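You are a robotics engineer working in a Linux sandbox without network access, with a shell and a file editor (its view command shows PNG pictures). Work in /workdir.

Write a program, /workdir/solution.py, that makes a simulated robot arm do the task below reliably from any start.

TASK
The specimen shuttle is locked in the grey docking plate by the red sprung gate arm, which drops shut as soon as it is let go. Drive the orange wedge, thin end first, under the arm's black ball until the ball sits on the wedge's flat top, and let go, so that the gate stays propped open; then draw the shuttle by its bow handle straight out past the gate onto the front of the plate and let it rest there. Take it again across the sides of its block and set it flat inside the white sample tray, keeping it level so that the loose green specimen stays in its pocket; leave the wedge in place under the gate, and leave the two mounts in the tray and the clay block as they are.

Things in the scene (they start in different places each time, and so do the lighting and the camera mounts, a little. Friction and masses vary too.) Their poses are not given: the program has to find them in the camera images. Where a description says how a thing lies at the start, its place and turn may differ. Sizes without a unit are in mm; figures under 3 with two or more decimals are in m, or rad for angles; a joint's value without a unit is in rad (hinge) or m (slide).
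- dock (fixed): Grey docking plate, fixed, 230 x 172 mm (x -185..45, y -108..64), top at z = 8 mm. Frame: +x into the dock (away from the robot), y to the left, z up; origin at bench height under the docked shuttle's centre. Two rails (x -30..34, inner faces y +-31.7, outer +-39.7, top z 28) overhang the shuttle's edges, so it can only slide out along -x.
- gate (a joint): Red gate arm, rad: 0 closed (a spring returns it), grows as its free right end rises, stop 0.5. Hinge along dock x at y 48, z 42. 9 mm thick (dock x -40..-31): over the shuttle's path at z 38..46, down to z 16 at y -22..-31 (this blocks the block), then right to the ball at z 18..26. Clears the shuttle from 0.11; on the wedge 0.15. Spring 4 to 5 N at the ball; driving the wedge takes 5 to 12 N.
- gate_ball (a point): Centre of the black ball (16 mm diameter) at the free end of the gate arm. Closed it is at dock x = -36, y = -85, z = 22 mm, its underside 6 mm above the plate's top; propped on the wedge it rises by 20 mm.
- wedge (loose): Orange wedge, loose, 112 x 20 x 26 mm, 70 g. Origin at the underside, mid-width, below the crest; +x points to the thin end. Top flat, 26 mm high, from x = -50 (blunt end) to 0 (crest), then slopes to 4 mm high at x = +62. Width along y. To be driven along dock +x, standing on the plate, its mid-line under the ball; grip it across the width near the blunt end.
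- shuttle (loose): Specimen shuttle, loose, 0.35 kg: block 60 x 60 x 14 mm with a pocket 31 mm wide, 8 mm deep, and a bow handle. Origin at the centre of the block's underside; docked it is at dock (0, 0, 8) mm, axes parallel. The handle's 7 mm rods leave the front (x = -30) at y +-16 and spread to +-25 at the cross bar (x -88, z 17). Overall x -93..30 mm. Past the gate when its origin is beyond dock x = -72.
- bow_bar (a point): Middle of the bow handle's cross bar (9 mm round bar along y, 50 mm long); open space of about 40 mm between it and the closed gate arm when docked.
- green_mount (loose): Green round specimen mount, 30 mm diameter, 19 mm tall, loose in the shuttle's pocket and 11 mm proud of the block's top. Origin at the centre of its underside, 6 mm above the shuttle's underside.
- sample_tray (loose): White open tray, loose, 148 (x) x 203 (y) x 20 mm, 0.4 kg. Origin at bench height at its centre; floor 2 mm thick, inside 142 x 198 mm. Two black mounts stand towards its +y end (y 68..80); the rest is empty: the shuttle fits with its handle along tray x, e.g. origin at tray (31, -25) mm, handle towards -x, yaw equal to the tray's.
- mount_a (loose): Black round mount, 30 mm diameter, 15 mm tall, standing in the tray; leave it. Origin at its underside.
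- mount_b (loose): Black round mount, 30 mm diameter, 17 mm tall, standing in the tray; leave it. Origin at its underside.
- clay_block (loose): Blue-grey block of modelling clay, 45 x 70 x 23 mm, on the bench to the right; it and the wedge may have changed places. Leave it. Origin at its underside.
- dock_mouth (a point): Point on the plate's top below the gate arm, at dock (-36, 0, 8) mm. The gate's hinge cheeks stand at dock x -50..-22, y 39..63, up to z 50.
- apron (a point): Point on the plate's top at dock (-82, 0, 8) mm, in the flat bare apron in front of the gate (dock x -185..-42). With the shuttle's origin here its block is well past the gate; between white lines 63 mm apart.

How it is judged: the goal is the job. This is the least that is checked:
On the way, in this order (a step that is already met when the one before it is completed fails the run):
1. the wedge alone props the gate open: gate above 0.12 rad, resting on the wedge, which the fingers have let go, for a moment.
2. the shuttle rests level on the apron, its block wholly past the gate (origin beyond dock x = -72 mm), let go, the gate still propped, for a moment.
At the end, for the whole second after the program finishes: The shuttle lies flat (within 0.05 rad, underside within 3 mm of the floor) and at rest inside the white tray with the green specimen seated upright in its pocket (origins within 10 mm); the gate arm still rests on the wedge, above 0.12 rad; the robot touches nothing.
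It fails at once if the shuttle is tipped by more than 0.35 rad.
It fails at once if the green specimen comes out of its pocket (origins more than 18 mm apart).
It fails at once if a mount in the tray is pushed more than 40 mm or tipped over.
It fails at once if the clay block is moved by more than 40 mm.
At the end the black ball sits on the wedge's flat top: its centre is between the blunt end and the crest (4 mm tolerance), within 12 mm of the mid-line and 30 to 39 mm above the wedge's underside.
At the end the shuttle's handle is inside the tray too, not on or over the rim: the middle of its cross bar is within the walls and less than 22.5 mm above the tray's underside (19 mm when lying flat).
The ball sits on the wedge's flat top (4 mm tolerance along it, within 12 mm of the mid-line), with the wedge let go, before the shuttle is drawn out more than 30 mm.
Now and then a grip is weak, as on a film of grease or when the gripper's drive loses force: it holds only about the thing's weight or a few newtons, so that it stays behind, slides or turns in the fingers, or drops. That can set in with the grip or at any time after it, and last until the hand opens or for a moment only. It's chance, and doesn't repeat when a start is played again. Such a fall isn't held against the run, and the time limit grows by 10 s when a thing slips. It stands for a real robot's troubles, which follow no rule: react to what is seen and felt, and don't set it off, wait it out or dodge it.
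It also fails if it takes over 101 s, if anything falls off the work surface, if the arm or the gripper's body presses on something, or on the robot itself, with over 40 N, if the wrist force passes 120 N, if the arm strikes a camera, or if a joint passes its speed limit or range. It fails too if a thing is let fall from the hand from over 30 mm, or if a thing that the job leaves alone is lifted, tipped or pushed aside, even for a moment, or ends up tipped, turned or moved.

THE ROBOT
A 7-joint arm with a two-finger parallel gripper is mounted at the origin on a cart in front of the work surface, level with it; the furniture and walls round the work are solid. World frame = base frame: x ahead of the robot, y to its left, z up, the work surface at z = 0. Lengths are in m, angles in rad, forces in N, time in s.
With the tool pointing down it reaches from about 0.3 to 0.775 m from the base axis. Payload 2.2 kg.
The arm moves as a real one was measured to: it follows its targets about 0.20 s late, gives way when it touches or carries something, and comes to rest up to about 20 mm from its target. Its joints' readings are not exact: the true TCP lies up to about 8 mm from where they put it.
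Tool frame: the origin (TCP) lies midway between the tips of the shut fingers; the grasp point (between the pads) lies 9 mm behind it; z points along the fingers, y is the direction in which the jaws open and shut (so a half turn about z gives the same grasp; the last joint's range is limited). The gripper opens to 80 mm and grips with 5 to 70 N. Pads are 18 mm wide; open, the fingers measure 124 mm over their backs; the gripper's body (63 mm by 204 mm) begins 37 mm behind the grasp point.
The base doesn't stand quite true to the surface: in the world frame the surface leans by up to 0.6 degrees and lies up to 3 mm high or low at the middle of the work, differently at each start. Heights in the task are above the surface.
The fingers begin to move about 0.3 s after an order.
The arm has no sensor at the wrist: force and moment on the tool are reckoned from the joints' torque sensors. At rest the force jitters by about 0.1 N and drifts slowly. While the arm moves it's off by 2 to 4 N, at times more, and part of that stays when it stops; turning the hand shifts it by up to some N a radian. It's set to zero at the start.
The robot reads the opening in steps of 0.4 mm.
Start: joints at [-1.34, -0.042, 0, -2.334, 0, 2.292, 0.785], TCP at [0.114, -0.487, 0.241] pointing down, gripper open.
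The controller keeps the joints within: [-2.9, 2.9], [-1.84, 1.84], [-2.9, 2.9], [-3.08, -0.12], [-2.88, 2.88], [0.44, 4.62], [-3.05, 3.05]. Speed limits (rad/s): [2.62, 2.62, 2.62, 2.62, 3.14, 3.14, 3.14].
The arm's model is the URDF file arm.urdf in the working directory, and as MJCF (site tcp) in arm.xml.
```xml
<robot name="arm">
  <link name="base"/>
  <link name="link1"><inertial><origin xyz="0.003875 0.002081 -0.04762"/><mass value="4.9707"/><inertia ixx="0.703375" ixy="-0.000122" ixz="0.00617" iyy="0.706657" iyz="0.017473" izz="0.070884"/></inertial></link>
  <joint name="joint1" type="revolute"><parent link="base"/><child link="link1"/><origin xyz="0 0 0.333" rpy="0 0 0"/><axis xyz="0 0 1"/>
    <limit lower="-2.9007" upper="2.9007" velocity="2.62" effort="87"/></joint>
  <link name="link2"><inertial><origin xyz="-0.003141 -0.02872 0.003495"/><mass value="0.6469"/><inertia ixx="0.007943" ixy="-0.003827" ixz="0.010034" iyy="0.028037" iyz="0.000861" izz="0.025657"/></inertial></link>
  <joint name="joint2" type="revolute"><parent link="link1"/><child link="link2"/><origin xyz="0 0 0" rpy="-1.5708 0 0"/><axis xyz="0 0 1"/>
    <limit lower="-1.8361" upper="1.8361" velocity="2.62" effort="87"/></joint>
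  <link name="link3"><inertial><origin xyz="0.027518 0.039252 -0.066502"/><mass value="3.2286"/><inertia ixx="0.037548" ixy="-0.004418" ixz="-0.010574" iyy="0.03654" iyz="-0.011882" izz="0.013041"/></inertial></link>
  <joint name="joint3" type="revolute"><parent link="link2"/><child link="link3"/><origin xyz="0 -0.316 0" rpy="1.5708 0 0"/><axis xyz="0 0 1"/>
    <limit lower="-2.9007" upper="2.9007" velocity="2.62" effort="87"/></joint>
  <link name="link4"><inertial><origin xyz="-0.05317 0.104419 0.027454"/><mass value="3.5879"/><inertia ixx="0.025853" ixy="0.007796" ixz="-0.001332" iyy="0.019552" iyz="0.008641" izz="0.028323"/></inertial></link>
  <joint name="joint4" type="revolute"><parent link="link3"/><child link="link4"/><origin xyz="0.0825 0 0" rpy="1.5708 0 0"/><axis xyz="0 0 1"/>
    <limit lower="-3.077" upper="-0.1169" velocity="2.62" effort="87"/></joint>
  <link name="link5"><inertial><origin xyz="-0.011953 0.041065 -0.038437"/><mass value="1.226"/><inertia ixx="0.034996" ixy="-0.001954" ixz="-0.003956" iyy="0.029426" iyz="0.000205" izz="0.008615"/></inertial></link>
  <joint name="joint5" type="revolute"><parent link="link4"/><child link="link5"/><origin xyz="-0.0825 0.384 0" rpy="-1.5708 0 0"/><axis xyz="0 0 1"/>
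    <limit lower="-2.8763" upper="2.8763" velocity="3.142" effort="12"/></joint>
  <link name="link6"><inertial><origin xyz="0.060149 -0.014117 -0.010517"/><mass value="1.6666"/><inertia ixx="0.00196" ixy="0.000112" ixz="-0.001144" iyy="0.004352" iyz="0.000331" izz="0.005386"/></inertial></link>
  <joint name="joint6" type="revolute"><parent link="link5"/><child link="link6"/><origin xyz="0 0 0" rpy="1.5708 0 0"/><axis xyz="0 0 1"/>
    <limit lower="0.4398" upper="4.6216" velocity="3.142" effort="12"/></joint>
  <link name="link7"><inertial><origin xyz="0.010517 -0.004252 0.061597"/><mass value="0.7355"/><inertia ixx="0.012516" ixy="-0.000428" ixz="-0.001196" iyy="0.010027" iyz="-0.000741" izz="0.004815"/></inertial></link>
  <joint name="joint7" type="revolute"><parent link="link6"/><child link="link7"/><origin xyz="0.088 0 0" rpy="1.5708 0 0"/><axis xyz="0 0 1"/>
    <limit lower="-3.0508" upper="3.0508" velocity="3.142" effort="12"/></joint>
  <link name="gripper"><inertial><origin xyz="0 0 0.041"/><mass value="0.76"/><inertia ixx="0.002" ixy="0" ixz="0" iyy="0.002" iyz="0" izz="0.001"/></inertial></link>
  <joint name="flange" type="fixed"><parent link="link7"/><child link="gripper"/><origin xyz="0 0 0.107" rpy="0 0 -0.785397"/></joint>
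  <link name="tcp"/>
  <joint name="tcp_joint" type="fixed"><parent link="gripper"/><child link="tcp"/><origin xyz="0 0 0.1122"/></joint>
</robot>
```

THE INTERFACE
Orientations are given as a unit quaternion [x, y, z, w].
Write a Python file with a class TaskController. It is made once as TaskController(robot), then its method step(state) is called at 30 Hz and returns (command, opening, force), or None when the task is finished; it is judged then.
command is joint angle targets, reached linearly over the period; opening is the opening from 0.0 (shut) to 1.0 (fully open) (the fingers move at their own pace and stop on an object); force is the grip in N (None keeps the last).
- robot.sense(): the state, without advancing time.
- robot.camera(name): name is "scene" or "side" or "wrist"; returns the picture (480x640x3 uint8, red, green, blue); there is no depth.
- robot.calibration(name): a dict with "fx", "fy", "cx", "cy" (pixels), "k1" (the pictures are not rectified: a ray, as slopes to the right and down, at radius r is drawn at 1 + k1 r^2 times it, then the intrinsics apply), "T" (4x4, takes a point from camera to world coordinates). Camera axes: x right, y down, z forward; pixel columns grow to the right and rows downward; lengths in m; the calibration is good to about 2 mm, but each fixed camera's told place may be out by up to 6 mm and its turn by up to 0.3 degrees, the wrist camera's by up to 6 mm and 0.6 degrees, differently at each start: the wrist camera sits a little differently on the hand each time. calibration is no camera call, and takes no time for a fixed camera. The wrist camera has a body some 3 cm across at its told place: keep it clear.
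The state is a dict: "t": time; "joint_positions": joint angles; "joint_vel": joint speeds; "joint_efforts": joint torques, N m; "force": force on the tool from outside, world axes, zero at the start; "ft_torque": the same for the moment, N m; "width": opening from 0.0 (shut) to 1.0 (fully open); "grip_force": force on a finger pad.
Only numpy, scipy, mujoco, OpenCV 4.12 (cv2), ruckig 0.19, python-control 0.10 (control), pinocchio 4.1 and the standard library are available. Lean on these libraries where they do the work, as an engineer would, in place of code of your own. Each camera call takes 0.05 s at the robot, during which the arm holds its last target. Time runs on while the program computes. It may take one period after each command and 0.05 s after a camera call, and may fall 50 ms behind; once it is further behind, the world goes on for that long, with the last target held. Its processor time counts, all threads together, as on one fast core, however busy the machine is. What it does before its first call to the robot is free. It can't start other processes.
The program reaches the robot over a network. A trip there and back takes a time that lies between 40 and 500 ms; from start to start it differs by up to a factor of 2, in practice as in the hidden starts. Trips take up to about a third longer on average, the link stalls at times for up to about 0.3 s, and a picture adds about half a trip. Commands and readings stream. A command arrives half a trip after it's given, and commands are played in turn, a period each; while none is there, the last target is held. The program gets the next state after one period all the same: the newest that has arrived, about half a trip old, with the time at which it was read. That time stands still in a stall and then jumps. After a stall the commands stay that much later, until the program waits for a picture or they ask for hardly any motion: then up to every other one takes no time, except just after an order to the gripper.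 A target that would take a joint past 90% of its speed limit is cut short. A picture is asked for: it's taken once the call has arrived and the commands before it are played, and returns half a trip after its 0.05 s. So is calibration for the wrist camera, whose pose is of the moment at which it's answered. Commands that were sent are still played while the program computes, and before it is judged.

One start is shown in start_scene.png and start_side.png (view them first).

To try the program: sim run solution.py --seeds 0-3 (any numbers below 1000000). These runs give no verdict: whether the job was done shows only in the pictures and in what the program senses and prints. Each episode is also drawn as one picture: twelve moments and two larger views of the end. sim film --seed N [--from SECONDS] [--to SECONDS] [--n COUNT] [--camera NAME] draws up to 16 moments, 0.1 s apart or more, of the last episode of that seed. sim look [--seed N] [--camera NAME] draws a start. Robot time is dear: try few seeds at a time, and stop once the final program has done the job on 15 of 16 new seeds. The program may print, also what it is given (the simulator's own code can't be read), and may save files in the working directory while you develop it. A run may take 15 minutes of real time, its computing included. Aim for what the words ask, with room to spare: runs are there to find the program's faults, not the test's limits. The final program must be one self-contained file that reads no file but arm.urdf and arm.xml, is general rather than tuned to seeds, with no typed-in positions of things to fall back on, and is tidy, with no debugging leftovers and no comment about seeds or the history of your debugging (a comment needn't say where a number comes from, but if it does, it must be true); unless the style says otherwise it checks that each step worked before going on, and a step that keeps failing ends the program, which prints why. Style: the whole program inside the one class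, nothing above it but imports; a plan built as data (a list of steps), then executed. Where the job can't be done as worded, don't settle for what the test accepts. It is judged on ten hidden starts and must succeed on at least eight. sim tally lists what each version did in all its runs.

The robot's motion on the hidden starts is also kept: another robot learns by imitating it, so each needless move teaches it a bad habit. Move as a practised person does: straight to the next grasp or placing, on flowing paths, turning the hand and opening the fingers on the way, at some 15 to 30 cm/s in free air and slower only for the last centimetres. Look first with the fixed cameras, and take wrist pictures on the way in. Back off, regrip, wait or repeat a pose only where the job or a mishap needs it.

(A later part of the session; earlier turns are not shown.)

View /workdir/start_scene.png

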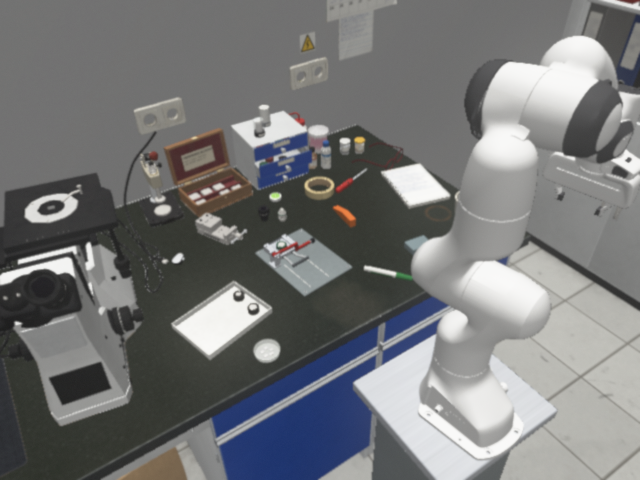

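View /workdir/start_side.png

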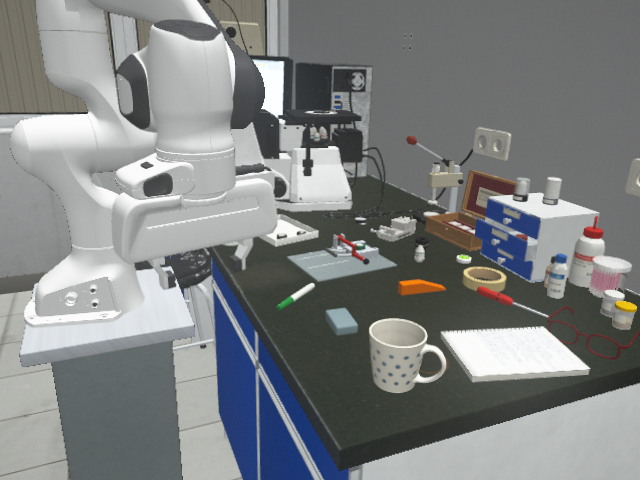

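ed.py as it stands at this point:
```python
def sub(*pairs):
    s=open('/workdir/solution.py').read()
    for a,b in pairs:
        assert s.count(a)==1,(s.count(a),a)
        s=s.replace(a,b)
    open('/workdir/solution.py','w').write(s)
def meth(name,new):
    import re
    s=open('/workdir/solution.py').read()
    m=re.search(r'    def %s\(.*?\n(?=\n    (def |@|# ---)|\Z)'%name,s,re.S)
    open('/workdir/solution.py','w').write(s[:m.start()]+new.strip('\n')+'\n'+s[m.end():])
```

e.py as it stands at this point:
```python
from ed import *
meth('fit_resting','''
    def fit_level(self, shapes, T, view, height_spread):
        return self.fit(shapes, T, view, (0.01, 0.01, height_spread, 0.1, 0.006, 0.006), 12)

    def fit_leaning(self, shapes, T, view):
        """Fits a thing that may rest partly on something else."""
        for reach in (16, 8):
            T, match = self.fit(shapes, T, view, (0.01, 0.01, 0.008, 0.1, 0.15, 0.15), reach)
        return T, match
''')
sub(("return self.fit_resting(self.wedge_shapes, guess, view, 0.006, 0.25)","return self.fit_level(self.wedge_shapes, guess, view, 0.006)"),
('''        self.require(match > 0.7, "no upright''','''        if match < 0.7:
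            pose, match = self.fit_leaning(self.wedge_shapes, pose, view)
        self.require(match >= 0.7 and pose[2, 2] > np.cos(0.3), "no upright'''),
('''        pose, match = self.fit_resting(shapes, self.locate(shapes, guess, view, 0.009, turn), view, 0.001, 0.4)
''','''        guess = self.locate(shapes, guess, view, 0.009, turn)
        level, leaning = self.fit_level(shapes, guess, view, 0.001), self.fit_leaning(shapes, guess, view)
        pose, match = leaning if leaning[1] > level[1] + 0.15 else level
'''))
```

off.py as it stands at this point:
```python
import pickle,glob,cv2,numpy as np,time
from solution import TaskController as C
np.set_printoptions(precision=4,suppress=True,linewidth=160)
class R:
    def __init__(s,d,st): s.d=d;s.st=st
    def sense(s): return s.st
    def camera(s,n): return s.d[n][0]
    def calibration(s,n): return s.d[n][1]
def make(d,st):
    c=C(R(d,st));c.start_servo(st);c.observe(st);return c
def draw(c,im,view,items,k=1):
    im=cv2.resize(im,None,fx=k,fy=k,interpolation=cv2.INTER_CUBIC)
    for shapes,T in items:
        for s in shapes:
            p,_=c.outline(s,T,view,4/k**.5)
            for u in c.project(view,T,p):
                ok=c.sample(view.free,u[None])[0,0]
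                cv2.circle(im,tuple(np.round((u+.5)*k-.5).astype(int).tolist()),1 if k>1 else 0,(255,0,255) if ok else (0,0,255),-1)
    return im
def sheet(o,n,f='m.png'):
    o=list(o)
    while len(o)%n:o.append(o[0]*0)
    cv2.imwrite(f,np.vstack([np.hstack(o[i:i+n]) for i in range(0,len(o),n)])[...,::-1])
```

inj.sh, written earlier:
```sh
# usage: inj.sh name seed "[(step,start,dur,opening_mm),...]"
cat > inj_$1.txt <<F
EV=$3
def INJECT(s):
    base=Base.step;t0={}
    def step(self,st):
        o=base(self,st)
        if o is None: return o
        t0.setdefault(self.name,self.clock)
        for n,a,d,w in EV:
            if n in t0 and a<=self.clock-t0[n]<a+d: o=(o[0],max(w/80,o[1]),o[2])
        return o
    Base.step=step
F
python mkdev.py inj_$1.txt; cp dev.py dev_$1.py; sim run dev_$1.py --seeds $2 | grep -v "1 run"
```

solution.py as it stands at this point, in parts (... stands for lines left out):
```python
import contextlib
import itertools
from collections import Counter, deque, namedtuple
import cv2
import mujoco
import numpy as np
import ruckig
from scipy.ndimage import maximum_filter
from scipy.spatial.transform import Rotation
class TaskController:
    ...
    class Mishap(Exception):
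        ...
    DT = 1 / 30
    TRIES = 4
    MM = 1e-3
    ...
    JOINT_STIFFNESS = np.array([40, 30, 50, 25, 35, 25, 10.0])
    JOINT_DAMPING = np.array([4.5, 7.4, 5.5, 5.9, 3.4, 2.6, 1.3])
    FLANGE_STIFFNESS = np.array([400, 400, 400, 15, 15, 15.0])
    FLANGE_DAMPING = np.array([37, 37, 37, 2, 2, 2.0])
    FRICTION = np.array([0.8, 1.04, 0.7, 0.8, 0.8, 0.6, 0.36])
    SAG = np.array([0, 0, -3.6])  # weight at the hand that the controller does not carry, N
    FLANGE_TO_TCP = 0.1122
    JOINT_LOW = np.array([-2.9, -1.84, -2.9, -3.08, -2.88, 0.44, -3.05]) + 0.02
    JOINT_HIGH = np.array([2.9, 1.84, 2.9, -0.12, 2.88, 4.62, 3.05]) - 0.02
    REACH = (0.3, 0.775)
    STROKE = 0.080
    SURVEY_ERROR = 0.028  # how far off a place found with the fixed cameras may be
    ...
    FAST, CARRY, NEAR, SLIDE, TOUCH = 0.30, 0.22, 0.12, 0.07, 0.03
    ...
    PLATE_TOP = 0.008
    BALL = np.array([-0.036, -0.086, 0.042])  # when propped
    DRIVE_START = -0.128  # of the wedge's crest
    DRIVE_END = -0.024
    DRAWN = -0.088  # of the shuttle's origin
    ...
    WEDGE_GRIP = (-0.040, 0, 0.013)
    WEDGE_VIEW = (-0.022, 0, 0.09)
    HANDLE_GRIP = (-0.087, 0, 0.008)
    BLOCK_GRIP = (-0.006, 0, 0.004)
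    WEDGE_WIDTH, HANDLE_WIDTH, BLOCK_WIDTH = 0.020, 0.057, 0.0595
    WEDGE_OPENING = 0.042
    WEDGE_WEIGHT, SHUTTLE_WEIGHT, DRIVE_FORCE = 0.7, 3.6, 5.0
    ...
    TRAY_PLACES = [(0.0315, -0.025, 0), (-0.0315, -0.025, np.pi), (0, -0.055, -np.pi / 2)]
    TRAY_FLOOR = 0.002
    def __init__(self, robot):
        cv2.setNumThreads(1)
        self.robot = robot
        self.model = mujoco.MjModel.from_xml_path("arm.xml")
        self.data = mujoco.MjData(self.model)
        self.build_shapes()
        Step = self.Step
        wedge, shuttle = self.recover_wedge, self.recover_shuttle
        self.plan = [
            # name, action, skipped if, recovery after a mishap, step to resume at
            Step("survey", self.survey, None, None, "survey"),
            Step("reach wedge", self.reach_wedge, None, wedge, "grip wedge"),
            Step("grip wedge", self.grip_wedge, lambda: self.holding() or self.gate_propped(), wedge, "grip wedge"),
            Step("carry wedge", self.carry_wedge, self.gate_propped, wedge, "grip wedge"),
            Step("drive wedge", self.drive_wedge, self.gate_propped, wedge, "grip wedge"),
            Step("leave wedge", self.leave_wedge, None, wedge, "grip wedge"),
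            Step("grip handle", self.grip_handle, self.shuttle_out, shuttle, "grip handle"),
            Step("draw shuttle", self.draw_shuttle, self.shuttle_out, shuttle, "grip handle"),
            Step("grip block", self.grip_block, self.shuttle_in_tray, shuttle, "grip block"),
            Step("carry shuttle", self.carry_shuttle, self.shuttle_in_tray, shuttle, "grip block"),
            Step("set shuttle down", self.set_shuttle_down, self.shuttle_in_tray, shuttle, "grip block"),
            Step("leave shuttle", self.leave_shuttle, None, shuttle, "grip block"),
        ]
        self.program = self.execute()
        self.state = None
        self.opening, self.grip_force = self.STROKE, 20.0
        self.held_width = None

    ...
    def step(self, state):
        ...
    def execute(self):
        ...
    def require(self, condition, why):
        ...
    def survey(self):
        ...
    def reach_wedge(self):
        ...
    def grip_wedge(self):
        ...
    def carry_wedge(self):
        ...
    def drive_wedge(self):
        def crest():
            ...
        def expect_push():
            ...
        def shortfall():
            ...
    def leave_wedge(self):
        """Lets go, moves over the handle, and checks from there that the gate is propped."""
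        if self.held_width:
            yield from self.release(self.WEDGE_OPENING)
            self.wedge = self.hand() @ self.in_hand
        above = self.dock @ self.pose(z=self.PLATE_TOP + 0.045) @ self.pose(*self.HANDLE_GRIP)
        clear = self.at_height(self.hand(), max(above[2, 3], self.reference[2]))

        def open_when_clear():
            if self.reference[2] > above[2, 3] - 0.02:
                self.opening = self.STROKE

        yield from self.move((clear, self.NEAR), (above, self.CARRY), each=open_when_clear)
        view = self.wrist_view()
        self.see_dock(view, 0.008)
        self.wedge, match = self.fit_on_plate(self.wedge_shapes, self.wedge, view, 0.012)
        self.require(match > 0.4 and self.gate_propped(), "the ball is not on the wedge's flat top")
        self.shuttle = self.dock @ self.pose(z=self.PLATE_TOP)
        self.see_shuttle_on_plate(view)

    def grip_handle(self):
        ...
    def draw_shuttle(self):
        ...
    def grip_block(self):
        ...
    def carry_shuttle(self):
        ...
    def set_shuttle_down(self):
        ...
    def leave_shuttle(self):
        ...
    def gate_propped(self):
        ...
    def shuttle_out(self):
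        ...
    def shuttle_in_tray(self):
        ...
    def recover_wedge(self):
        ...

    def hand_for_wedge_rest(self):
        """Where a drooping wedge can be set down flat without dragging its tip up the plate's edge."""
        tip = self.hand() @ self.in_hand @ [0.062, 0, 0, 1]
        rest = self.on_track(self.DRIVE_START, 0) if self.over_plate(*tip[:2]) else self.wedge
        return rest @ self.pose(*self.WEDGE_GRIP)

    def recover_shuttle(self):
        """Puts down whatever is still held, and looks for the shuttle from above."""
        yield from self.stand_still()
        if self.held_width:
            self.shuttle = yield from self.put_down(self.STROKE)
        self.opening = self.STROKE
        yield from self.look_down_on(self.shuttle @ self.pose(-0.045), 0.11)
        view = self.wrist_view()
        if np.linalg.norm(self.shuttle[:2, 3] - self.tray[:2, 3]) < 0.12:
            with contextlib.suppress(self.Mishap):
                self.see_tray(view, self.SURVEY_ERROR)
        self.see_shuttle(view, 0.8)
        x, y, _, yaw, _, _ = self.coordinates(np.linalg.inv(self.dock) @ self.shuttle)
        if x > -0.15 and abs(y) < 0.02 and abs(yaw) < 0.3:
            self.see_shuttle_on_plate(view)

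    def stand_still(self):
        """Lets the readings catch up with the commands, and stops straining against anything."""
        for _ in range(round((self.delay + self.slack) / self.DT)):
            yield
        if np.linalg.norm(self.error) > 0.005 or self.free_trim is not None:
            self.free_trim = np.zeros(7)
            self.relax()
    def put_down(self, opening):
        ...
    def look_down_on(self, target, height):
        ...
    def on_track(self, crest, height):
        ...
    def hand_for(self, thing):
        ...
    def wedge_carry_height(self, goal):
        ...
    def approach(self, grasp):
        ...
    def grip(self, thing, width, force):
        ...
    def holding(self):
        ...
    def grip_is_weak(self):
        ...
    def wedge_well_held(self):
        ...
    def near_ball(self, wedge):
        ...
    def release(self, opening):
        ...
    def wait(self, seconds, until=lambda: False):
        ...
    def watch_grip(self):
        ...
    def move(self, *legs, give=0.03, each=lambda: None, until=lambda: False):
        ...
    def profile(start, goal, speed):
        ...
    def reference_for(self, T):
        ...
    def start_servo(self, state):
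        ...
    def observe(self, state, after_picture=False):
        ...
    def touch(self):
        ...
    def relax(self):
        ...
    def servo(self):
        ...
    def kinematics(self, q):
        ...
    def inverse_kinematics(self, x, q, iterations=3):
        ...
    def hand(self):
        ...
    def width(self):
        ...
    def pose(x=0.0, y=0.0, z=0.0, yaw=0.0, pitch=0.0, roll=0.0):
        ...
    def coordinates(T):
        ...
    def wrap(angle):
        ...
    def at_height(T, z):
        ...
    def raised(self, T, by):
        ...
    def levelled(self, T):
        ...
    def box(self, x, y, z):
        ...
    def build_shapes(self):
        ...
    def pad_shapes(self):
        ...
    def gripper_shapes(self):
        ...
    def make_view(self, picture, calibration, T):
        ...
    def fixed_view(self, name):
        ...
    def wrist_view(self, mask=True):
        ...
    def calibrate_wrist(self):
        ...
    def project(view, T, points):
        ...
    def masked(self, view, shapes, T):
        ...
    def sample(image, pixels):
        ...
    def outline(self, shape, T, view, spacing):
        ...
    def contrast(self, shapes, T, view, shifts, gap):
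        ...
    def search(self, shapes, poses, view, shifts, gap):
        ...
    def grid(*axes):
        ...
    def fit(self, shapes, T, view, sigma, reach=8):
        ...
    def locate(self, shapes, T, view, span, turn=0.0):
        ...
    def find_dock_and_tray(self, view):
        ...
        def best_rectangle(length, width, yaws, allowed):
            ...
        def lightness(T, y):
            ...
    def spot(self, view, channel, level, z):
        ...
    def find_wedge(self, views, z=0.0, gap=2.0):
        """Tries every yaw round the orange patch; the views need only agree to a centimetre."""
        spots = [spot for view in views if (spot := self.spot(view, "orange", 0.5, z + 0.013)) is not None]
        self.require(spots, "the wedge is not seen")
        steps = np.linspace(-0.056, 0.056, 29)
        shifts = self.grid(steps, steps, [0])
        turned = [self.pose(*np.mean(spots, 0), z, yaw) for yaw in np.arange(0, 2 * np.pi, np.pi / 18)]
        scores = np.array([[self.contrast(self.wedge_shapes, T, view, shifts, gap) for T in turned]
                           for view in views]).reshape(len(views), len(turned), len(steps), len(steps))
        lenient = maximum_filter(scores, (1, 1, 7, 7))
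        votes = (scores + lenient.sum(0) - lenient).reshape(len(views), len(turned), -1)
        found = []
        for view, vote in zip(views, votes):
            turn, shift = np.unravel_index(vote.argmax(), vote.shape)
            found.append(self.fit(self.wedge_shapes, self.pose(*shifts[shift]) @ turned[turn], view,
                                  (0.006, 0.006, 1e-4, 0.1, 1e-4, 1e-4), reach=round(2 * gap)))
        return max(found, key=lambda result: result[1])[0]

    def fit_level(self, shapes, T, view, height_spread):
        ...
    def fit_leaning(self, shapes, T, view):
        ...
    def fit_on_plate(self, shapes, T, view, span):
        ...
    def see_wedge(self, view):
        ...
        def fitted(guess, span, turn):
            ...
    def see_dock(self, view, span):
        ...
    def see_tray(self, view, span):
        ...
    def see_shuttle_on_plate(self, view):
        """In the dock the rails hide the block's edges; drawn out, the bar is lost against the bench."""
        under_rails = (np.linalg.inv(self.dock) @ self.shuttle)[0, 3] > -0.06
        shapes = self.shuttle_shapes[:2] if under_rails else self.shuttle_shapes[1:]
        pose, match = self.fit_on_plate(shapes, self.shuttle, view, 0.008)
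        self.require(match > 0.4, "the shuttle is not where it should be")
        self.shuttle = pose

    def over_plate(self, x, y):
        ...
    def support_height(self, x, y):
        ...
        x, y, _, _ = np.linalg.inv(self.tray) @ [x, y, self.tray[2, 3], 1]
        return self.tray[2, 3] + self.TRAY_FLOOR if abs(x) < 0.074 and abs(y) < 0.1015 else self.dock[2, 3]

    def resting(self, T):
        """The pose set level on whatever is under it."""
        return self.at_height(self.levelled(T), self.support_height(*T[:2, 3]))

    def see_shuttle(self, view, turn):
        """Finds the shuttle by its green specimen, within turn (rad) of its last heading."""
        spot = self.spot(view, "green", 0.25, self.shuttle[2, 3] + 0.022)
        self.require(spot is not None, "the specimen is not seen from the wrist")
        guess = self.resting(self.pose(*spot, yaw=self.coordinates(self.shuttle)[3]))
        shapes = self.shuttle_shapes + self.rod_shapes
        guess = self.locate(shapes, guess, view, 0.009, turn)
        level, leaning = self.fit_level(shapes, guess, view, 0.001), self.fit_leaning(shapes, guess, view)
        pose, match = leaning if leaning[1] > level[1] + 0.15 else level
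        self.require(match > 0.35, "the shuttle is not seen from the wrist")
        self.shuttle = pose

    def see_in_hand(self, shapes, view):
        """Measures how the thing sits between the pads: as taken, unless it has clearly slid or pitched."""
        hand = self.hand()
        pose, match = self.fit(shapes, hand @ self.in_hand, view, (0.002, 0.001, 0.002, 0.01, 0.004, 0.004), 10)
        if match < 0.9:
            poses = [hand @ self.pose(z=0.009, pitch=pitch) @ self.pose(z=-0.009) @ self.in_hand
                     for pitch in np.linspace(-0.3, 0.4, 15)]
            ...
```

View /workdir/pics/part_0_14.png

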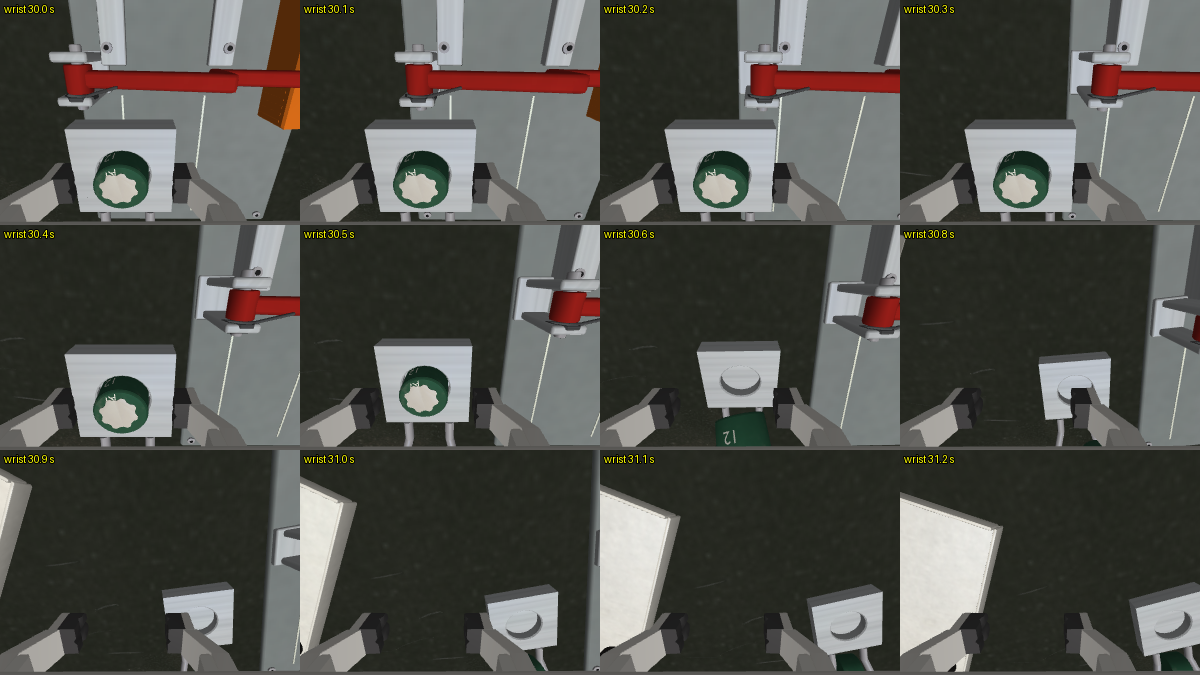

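```bash
cd /workdir && cat > e.py <<'E'
from ed import *
s=open('solution.py').read()
s=s.replace('shuttle, "grip block"),','shuttle, "grip handle"),')
open('solution.py','w').write(s)
meth('shuttle_out','''
    def shuttle_on_track(self):
        x, y, _, yaw, _, _ = self.coordinates(np.linalg.inv(self.dock) @ self.shuttle)
        return x > -0.15 and abs(y) < 0.02 and abs(yaw) < 0.3

    def shuttle_out(self):
        x, y, _, _ = np.linalg.inv(self.dock) @ self.shuttle[:, 3]
        return x < -0.079 or abs(y) > 0.02
''')
meth('recover_shuttle','''
    def recover_shuttle(self):
        """Puts down whatever is still held, and looks for the shuttle from above."""
        yield from self.stand_still()
        if self.held_width:
            self.shuttle = yield from self.put_down(self.STROKE)
        self.opening = self.STROKE
        whole_track = self.dock @ self.pose(self.DRAWN)
        yield from self.look_down_on(whole_track if self.shuttle_on_track() else self.shuttle @ self.pose(-0.045), 0.11)
        view = self.wrist_view()
        if np.linalg.norm(self.shuttle[:2, 3] - self.tray[:2, 3]) < 0.12:
            with contextlib.suppress(self.Mishap):
                self.see_tray(view, self.SURVEY_ERROR)
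        self.see_shuttle(view, 0.8)
        if self.shuttle_on_track():
            with contextlib.suppress(self.Mishap):
                self.see_shuttle_on_plate(view)
''')
sub(('self.require(match > 0.4, "the shuttle is not where it should be")','self.require(match > 0.7, "the shuttle is not where it should be")'),
('"the shuttle is not seen from the wrist"','"no shuttle with the specimen in its pocket is seen from the wrist"'))
E
python e.py; grep -n "Step(" solution.py
python - <<'E'
from off import *
for f in sorted(glob.glob('data/r*')+glob.glob('old/r*')):
    try: log,pics,cal,mount=pickle.load(open(f,'rb'))
    except Exception: continue
    print(f[-11:],[(x[0][:5],round(float(x[3][1]),2)) for p in pics for x in p[3] if len(x[1])==2])
E
(bash inj.sh a 16 "[('draw shuttle',0.0,2.0,60),('carry shuttle',0.0,1.0,62)]")
```

```text
78:            Step("survey", self.survey, None, None, "survey"),
79:            Step("reach wedge", self.reach_wedge, None, wedge, "grip wedge"),
80:            Step("grip wedge", self.grip_wedge, lambda: self.holding() or self.gate_propped(), wedge, "grip wedge"),
81:            Step("carry wedge", self.carry_wedge, self.gate_propped, wedge, "grip wedge"),
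82:            Step("drive wedge", self.drive_wedge, self.gate_propped, wedge, "grip wedge"),
83:            Step("leave wedge", self.leave_wedge, None, wedge, "grip wedge"),
84:            Step("grip handle", self.grip_handle, self.shuttle_out, shuttle, "grip handle"),
85:            Step("draw shuttle", self.draw_shuttle, self.shuttle_out, shuttle, "grip handle"),
86:            Step("grip block", self.grip_block, self.shuttle_in_tray, shuttle, "grip handle"),
87:            Step("carry shuttle", self.carry_shuttle, self.shuttle_in_tray, shuttle, "grip handle"),
88:            Step("set shuttle down", self.set_shuttle_down, self.shuttle_in_tray, shuttle, "grip handle"),
89:            Step("leave shuttle", self.leave_shuttle, None, shuttle, "grip handle"),
853.693.pkl [('leave', 0.93), ('draw ', 1.0)]
858.496.pkl [('leave', 0.93), ('draw ', 0.99)]
860.964.pkl [('leave', 0.89), ('draw ', 0.95)]
869.212.pkl [('leave', 0.94), ('draw ', 1.0)]
878.977.pkl [('leave', 0.93), ('draw ', 1.0)]
887.617.pkl [('leave', 0.93), ('draw ', 0.99)]
057.410.pkl []
155.771.pkl [('leave', 0.93), ('draw ', 1.0), ('recov', 0.98)]
192.168.pkl [('leave', 0.92), ('draw ', 0.96)]
416.640.pkl [('leave', 0.93), ('draw ', 0.99)]
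445.197.pkl [('leave', 0.93), ('draw ', 0.47), ('recov', 0.78), ('recov', 0.79), ('recov', 0.79)]
142.881.pkl [('leave', 0.71)]
346.648.pkl [('leave', 0.95), ('draw ', 1.0)]
347.563.pkl [('leave', 0.82), ('draw ', 0.85)]
349.899.pkl [('leave', 0.92), ('draw ', 1.0)]
351.768.pkl [('leave', 0.04)]
474.804.pkl []
490.425.pkl [('leave', 0.93), ('draw ', 0.99)]
496.798.pkl [('leave', 0.92), ('draw ', 1.0)]
502.147.pkl [('leave', 0.93), ('draw ', 0.99)]
505.402.pkl [('leave', 0.93), ('draw ', 1.0)]
514.795.pkl [('leave', 0.94), ('draw ', 1.0)]
seed 16: ran (47.55 s, 0.7 s of it while the program computed)
  peaks (forces smoothed over 0.04 s; joint_speed as a share of its limit): {'wrist_N': 7.62, 'joint_speed': 0.45}
  printed:
    6.4 s, carry wedge: the grip went weak
    22.4 s, draw shuttle: the shuttle is not where it should be
    32.9 s, carry shuttle: it slipped out of the fingers
    35.8 s, carry shuttle: the specimen is not seen from the wrist
    Done at 46.1 s.
    data/r1799222562.497.pkl survey@0.0 reach wedge@1.2 grip wedge@4.1 carry wedge@6.0 recover@6.4 grip wedge@8.9 carry wedge@11.1 drive wedge@13.6 leave wedge@16.1 grip handle@18.3 draw shuttle@20.0 recover@22.4 grip handle@24.9 draw shuttle@27.0 grip block@29.3 carry shuttle@31.0 recover@32.9 recover@35.8 grip block@36.8 carry shuttle@39.7 set shuttle down@42.2 leave shuttle@43.5
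    ball in wedge [-15.9  -1.8  34.2] shuttle vs place [-0.3 -0.   0.2 -2.6 -0.   7. ]
    weak (6.2, 'carry wedge', 10.7) (32.6, 'carry shuttle', 0.0)
    max err dict_values([0.0, 2.3, 2.2, 2.8, 7.0, 2.6, 3.3, 2.7, 2.7, 3.1, 9.3, 2.3, 3.1])
seed 16 drawn, picture: /workdir/pics/film_37_16.png
```

```bash
cd /workdir && python show.py -1 | tail -18
```

```bash
cd /workdir && python - <<'E'
from off import *
log,pics,cal,mount=pickle.load(open('data/r1799222562.497.pkl','rb'))
sheet([im for n,im,st,f in pics if n=='wrist' and 22<st['t']<38],3,'m2.png')
E
```

View /workdir/m2.png

```text
22.4 draw shuttle 2 green [569.59    96.1741  12.3978 -29.3344  -9.787   -9.2756] 0.19
24.9 recover 7 light [652.0138  88.3386  13.6239 -28.8588  -2.4533  -0.8438] 0.52
24.9 recover 7 light [652.0264  87.4753  14.1267 -28.363  -11.7629 -37.8153] 0.53
24.9 recover 7 light [652.06    87.8777  14.3466 -25.4732 -15.4181 -18.8196] 0.56
24.9 recover 2 light [651.8694  88.1626  13.3825 -24.6391  -8.9845  -9.6471] 0.94
29.3 draw shuttle 2 green [570.733   93.9809  13.8417 -17.0678 -10.5475  -7.0746] 0.99
36.8 recover 7 light [571.4893  93.318   13.9637 -21.161    1.4625  -4.3677] 0.66
36.8 recover 7 light [ 572.9726   98.6422   20.5248   20.3924  -63.4654 -243.5821] 0.47
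36.8 recover 7 light [ 573.1967   98.3106   21.4587   25.8233  -88.8321 -279.9532] 0.46
36.8 recover 2 green [571.4077  92.1154  12.1735 -26.1974  -9.9086  -9.2443] 0.89
42.2 carry shuttle 3 light [496.0447 350.9322  41.8319 236.1809  -1.3118   0.2557] 0.8
42.2 carry shuttle 3 light [496.1055 350.9558  41.7936 236.2187  -4.4275   0.7773] 0.8
42.2 carry shuttle 3 light [496.1856 350.9768  41.7934 235.7306  -7.2224   0.5311] 0.8
42.2 carry shuttle 1 solid [467.6597 363.984    6.0306 240.6972  -2.7532   0.8437] 1.0
46.1 leave shuttle 1 solid [469.1626 362.8404   3.78   242.7385  -4.7761  -6.9247] 1.0
46.1 leave shuttle 7 light [505.4125 346.071    6.3057 240.1573  -4.8273   0.0782] 0.92
46.1 leave shuttle 7 light [505.5669 345.9768   7.026  239.4527 -16.154   -6.3195] 0.94
46.1 leave shuttle 7 light [505.5696 345.981    7.0342 239.3543 -16.1665  -5.582 ] 0.94
```

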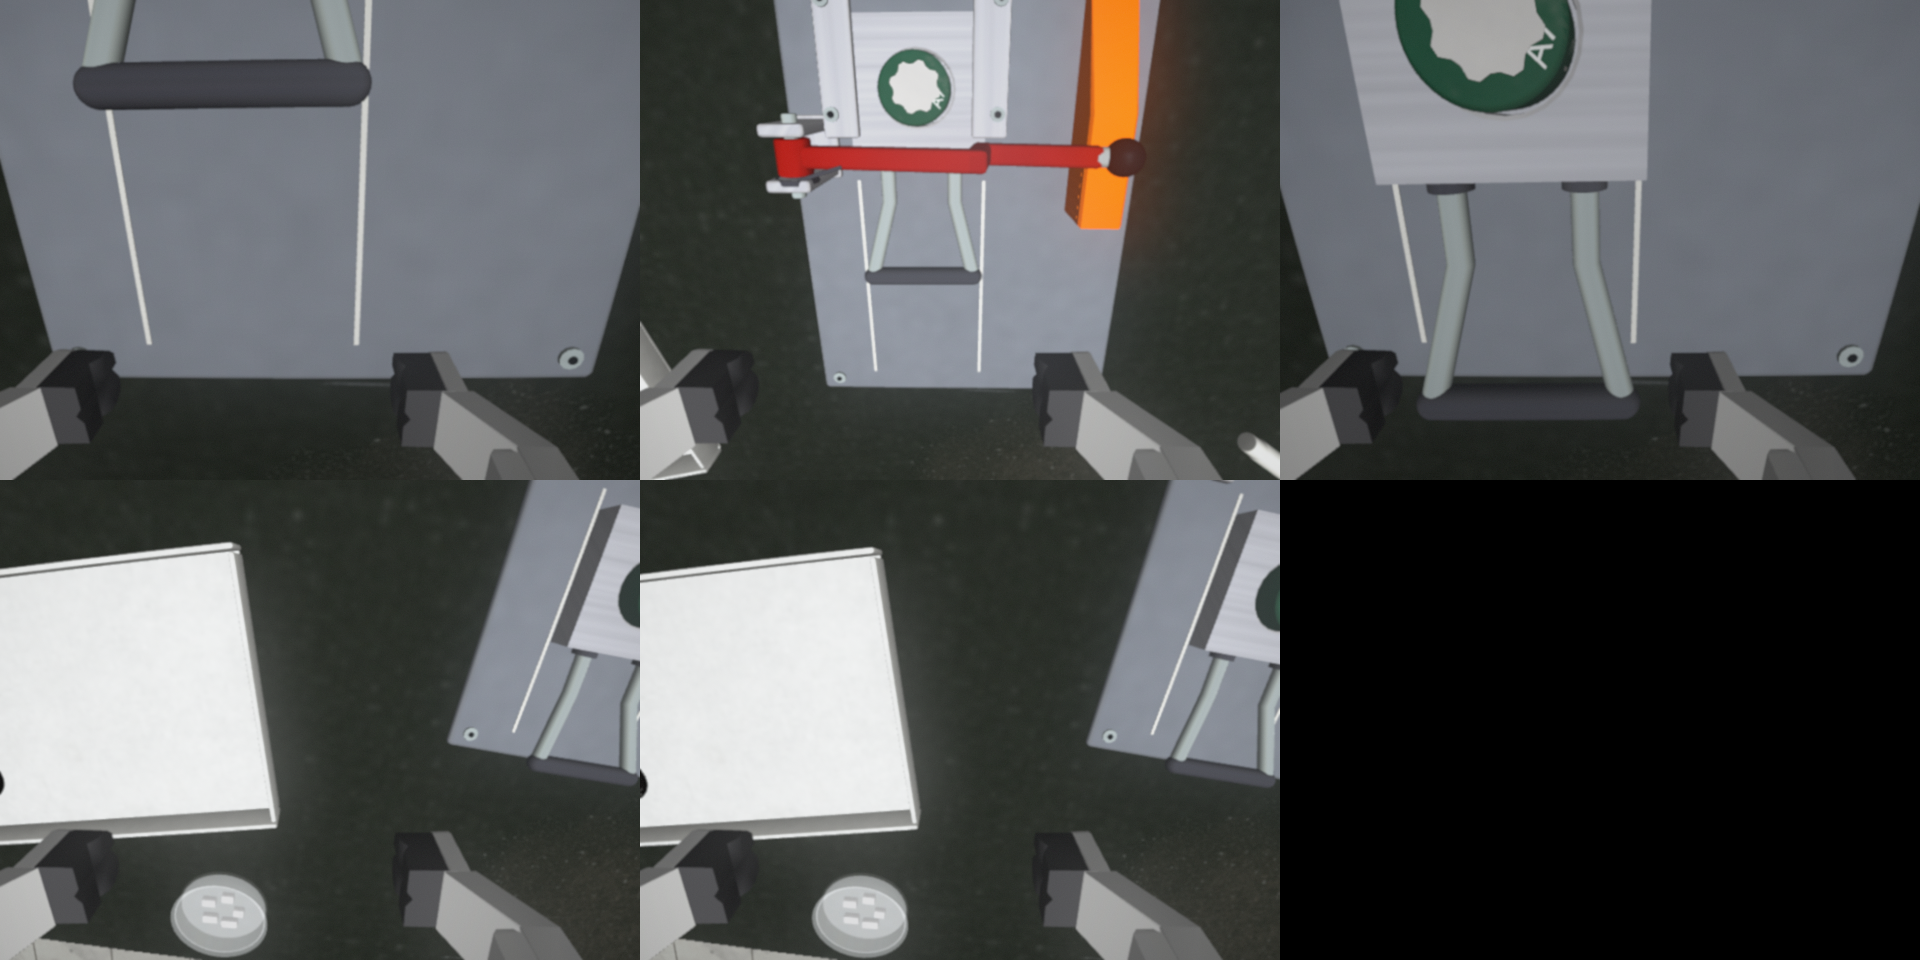

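```bash
cd /workdir && cat > e.py <<'E'
from ed import *
meth('spot','''
    def spots(self, view, channel, level, z):
        """Where, at height z within reach, the patches of a colour are; the largest first."""
        mask = (view.channels[channel] > level).astype(np.uint8) * view.free
        _, _, stats, centres = cv2.connectedComponentsWithStats(mask)
        found = []
        for label in 1 + np.argsort(-stats[1:, cv2.CC_STAT_AREA])[:8]:
            ray = view.T[:3, :3] @ [*((centres[label] - view.centre) / view.focal), 1]
            spot = (view.T[:3, 3] + ray * (z - view.T[2, 3]) / ray[2])[:2]
            if stats[label, cv2.CC_STAT_AREA] > 20 and self.REACH[0] < np.linalg.norm(spot) < self.REACH[1]:
                found.append(spot)
        return found
''')
meth('see_shuttle','''
    def see_shuttle(self, view, turn):
        """Finds the shuttle by its green specimen, within turn (rad) of its last heading."""
        shapes = self.shuttle_shapes + self.rod_shapes
        results = [(None, 0.0)]
        for spot in self.spots(view, "green", 0.25, self.shuttle[2, 3] + 0.022)[:3]:
            guess = self.resting(self.pose(*spot, yaw=self.coordinates(self.shuttle)[3]))
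            guess = self.locate(shapes, guess, view, 0.009, turn)
            level, leaning = self.fit_level(shapes, guess, view, 0.001), self.fit_leaning(shapes, guess, view)
            results.append(leaning if leaning[1] > level[1] + 0.15 else level)
        pose, match = max(results, key=lambda result: result[1])
        self.require(match > 0.4, "no shuttle with the specimen in its pocket is seen from the wrist")
        self.shuttle = pose
''')
sub(('''[spot for view in views if (spot := self.spot(view, "orange", 0.5, z + 0.013)) is not None]''','''[spot for view in views for spot in self.spots(view, "orange", 0.5, z + 0.013)[:1]]'''),
('''        whole_track = self.dock @ self.pose(self.DRAWN)
        yield from self.look_down_on(whole_track if self.shuttle_on_track() else self.shuttle @ self.pose(-0.045), 0.11)
''','''        target = self.dock @ self.pose(self.DRAWN) if self.shuttle_on_track() else self.shuttle @ self.pose(-0.045)
        yield from self.look_down_on(target, 0.11)
'''),
('''        self.see_shuttle(view, 0.8)
        if self.shuttle_on''','''        try:
            self.see_shuttle(view, 0.8)
        except self.Mishap:
            yield from self.look_down_on(target, 0.2)
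            view = self.wrist_view()
            self.see_shuttle(view, 0.8)
        if self.shuttle_on'''),
('''        self.shuttle = self.dock @ self.pose(z=self.PLATE_TOP)
        self.see_shuttle_on_plate(view)
''','''        self.shuttle = self.dock @ self.pose(z=self.PLATE_TOP)
'''))
E
python e.py; grep -n "self.spot(" solution.py
python - <<'E'
from off import *
log,pics,cal,mount=pickle.load(open('data/r1799222562.497.pkl','rb'))
c=C(None)
for l in log:
    if l['name']=='carry shuttle' and l['clock']>39: print(round(l['clock']-39.7,2),l['ref'][:3])
E
```

```text
0.08 [0.5654 0.0923 0.0161]
0.11 [0.5654 0.0923 0.0163]
0.14 [0.5654 0.0923 0.0167]
0.18 [0.5654 0.0923 0.0175]
0.21 [0.5654 0.0923 0.0188]
0.24 [0.5654 0.0923 0.0207]
0.28 [0.5654 0.0924 0.0231]
0.31 [0.5655 0.0924 0.0257]
0.34 [0.5655 0.0924 0.0286]
0.38 [0.5655 0.0924 0.0316]
0.41 [0.5655 0.0925 0.0345]
0.44 [0.5655 0.0927 0.0372]
0.48 [0.5653 0.0933 0.0396]
0.51 [0.5651 0.0943 0.0416]
0.54 [0.5647 0.0958 0.043 ]
0.58 [0.5641 0.098  0.0439]
0.61 [0.5632 0.1009 0.0444]
0.64 [0.5622 0.1046 0.0445]
0.68 [0.5609 0.1091 0.0446]
0.71 [0.5595 0.1142 0.0446]
0.74 [0.5578 0.12   0.0446]
0.78 [0.5561 0.1263 0.0446]
0.81 [0.5542 0.1329 0.0446]
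0.84 [0.5522 0.1399 0.0446]
0.88 [0.5502 0.1469 0.0446]
0.91 [0.5482 0.1539 0.0446]
0.94 [0.5462 0.161  0.0446]
0.98 [0.5442 0.1681 0.0446]
1.01 [0.5422 0.1751 0.0446]
1.04 [0.5403 0.1822 0.0446]
1.08 [0.5383 0.1892 0.0446]
1.11 [0.5363 0.1963 0.0446]
1.14 [0.5343 0.2033 0.0446]
1.18 [0.5323 0.2104 0.0446]
1.21 [0.5303 0.2175 0.0446]
1.24 [0.5283 0.2245 0.0446]
1.28 [0.5263 0.2316 0.0446]
1.31 [0.5243 0.2386 0.0446]
1.34 [0.5223 0.2457 0.0446]
1.38 [0.5203 0.2527 0.0446]
1.41 [0.5183 0.2598 0.0446]
1.44 [0.5163 0.2669 0.0446]
1.48 [0.5143 0.2739 0.0446]
1.51 [0.5123 0.281  0.0446]
1.54 [0.5103 0.288  0.0446]
1.58 [0.5083 0.2951 0.0446]
1.61 [0.5063 0.3021 0.0446]
1.64 [0.5044 0.309  0.0446]
1.68 [0.5025 0.3157 0.0446]
1.71 [0.5007 0.322  0.0446]
1.74 [0.4991 0.3278 0.0446]
1.78 [0.4976 0.333  0.0446]
1.81 [0.4963 0.3374 0.0446]
1.84 [0.4953 0.3411 0.0446]
1.88 [0.4944 0.3441 0.0446]
1.91 [0.4938 0.3463 0.0446]
1.94 [0.4934 0.3478 0.0446]
1.98 [0.4931 0.3488 0.0446]
2.01 [0.493  0.3494 0.0446]
2.04 [0.4929 0.3496 0.0446]
2.08 [0.4929 0.3497 0.0446]
2.11 [0.4929 0.3497 0.0446]
```

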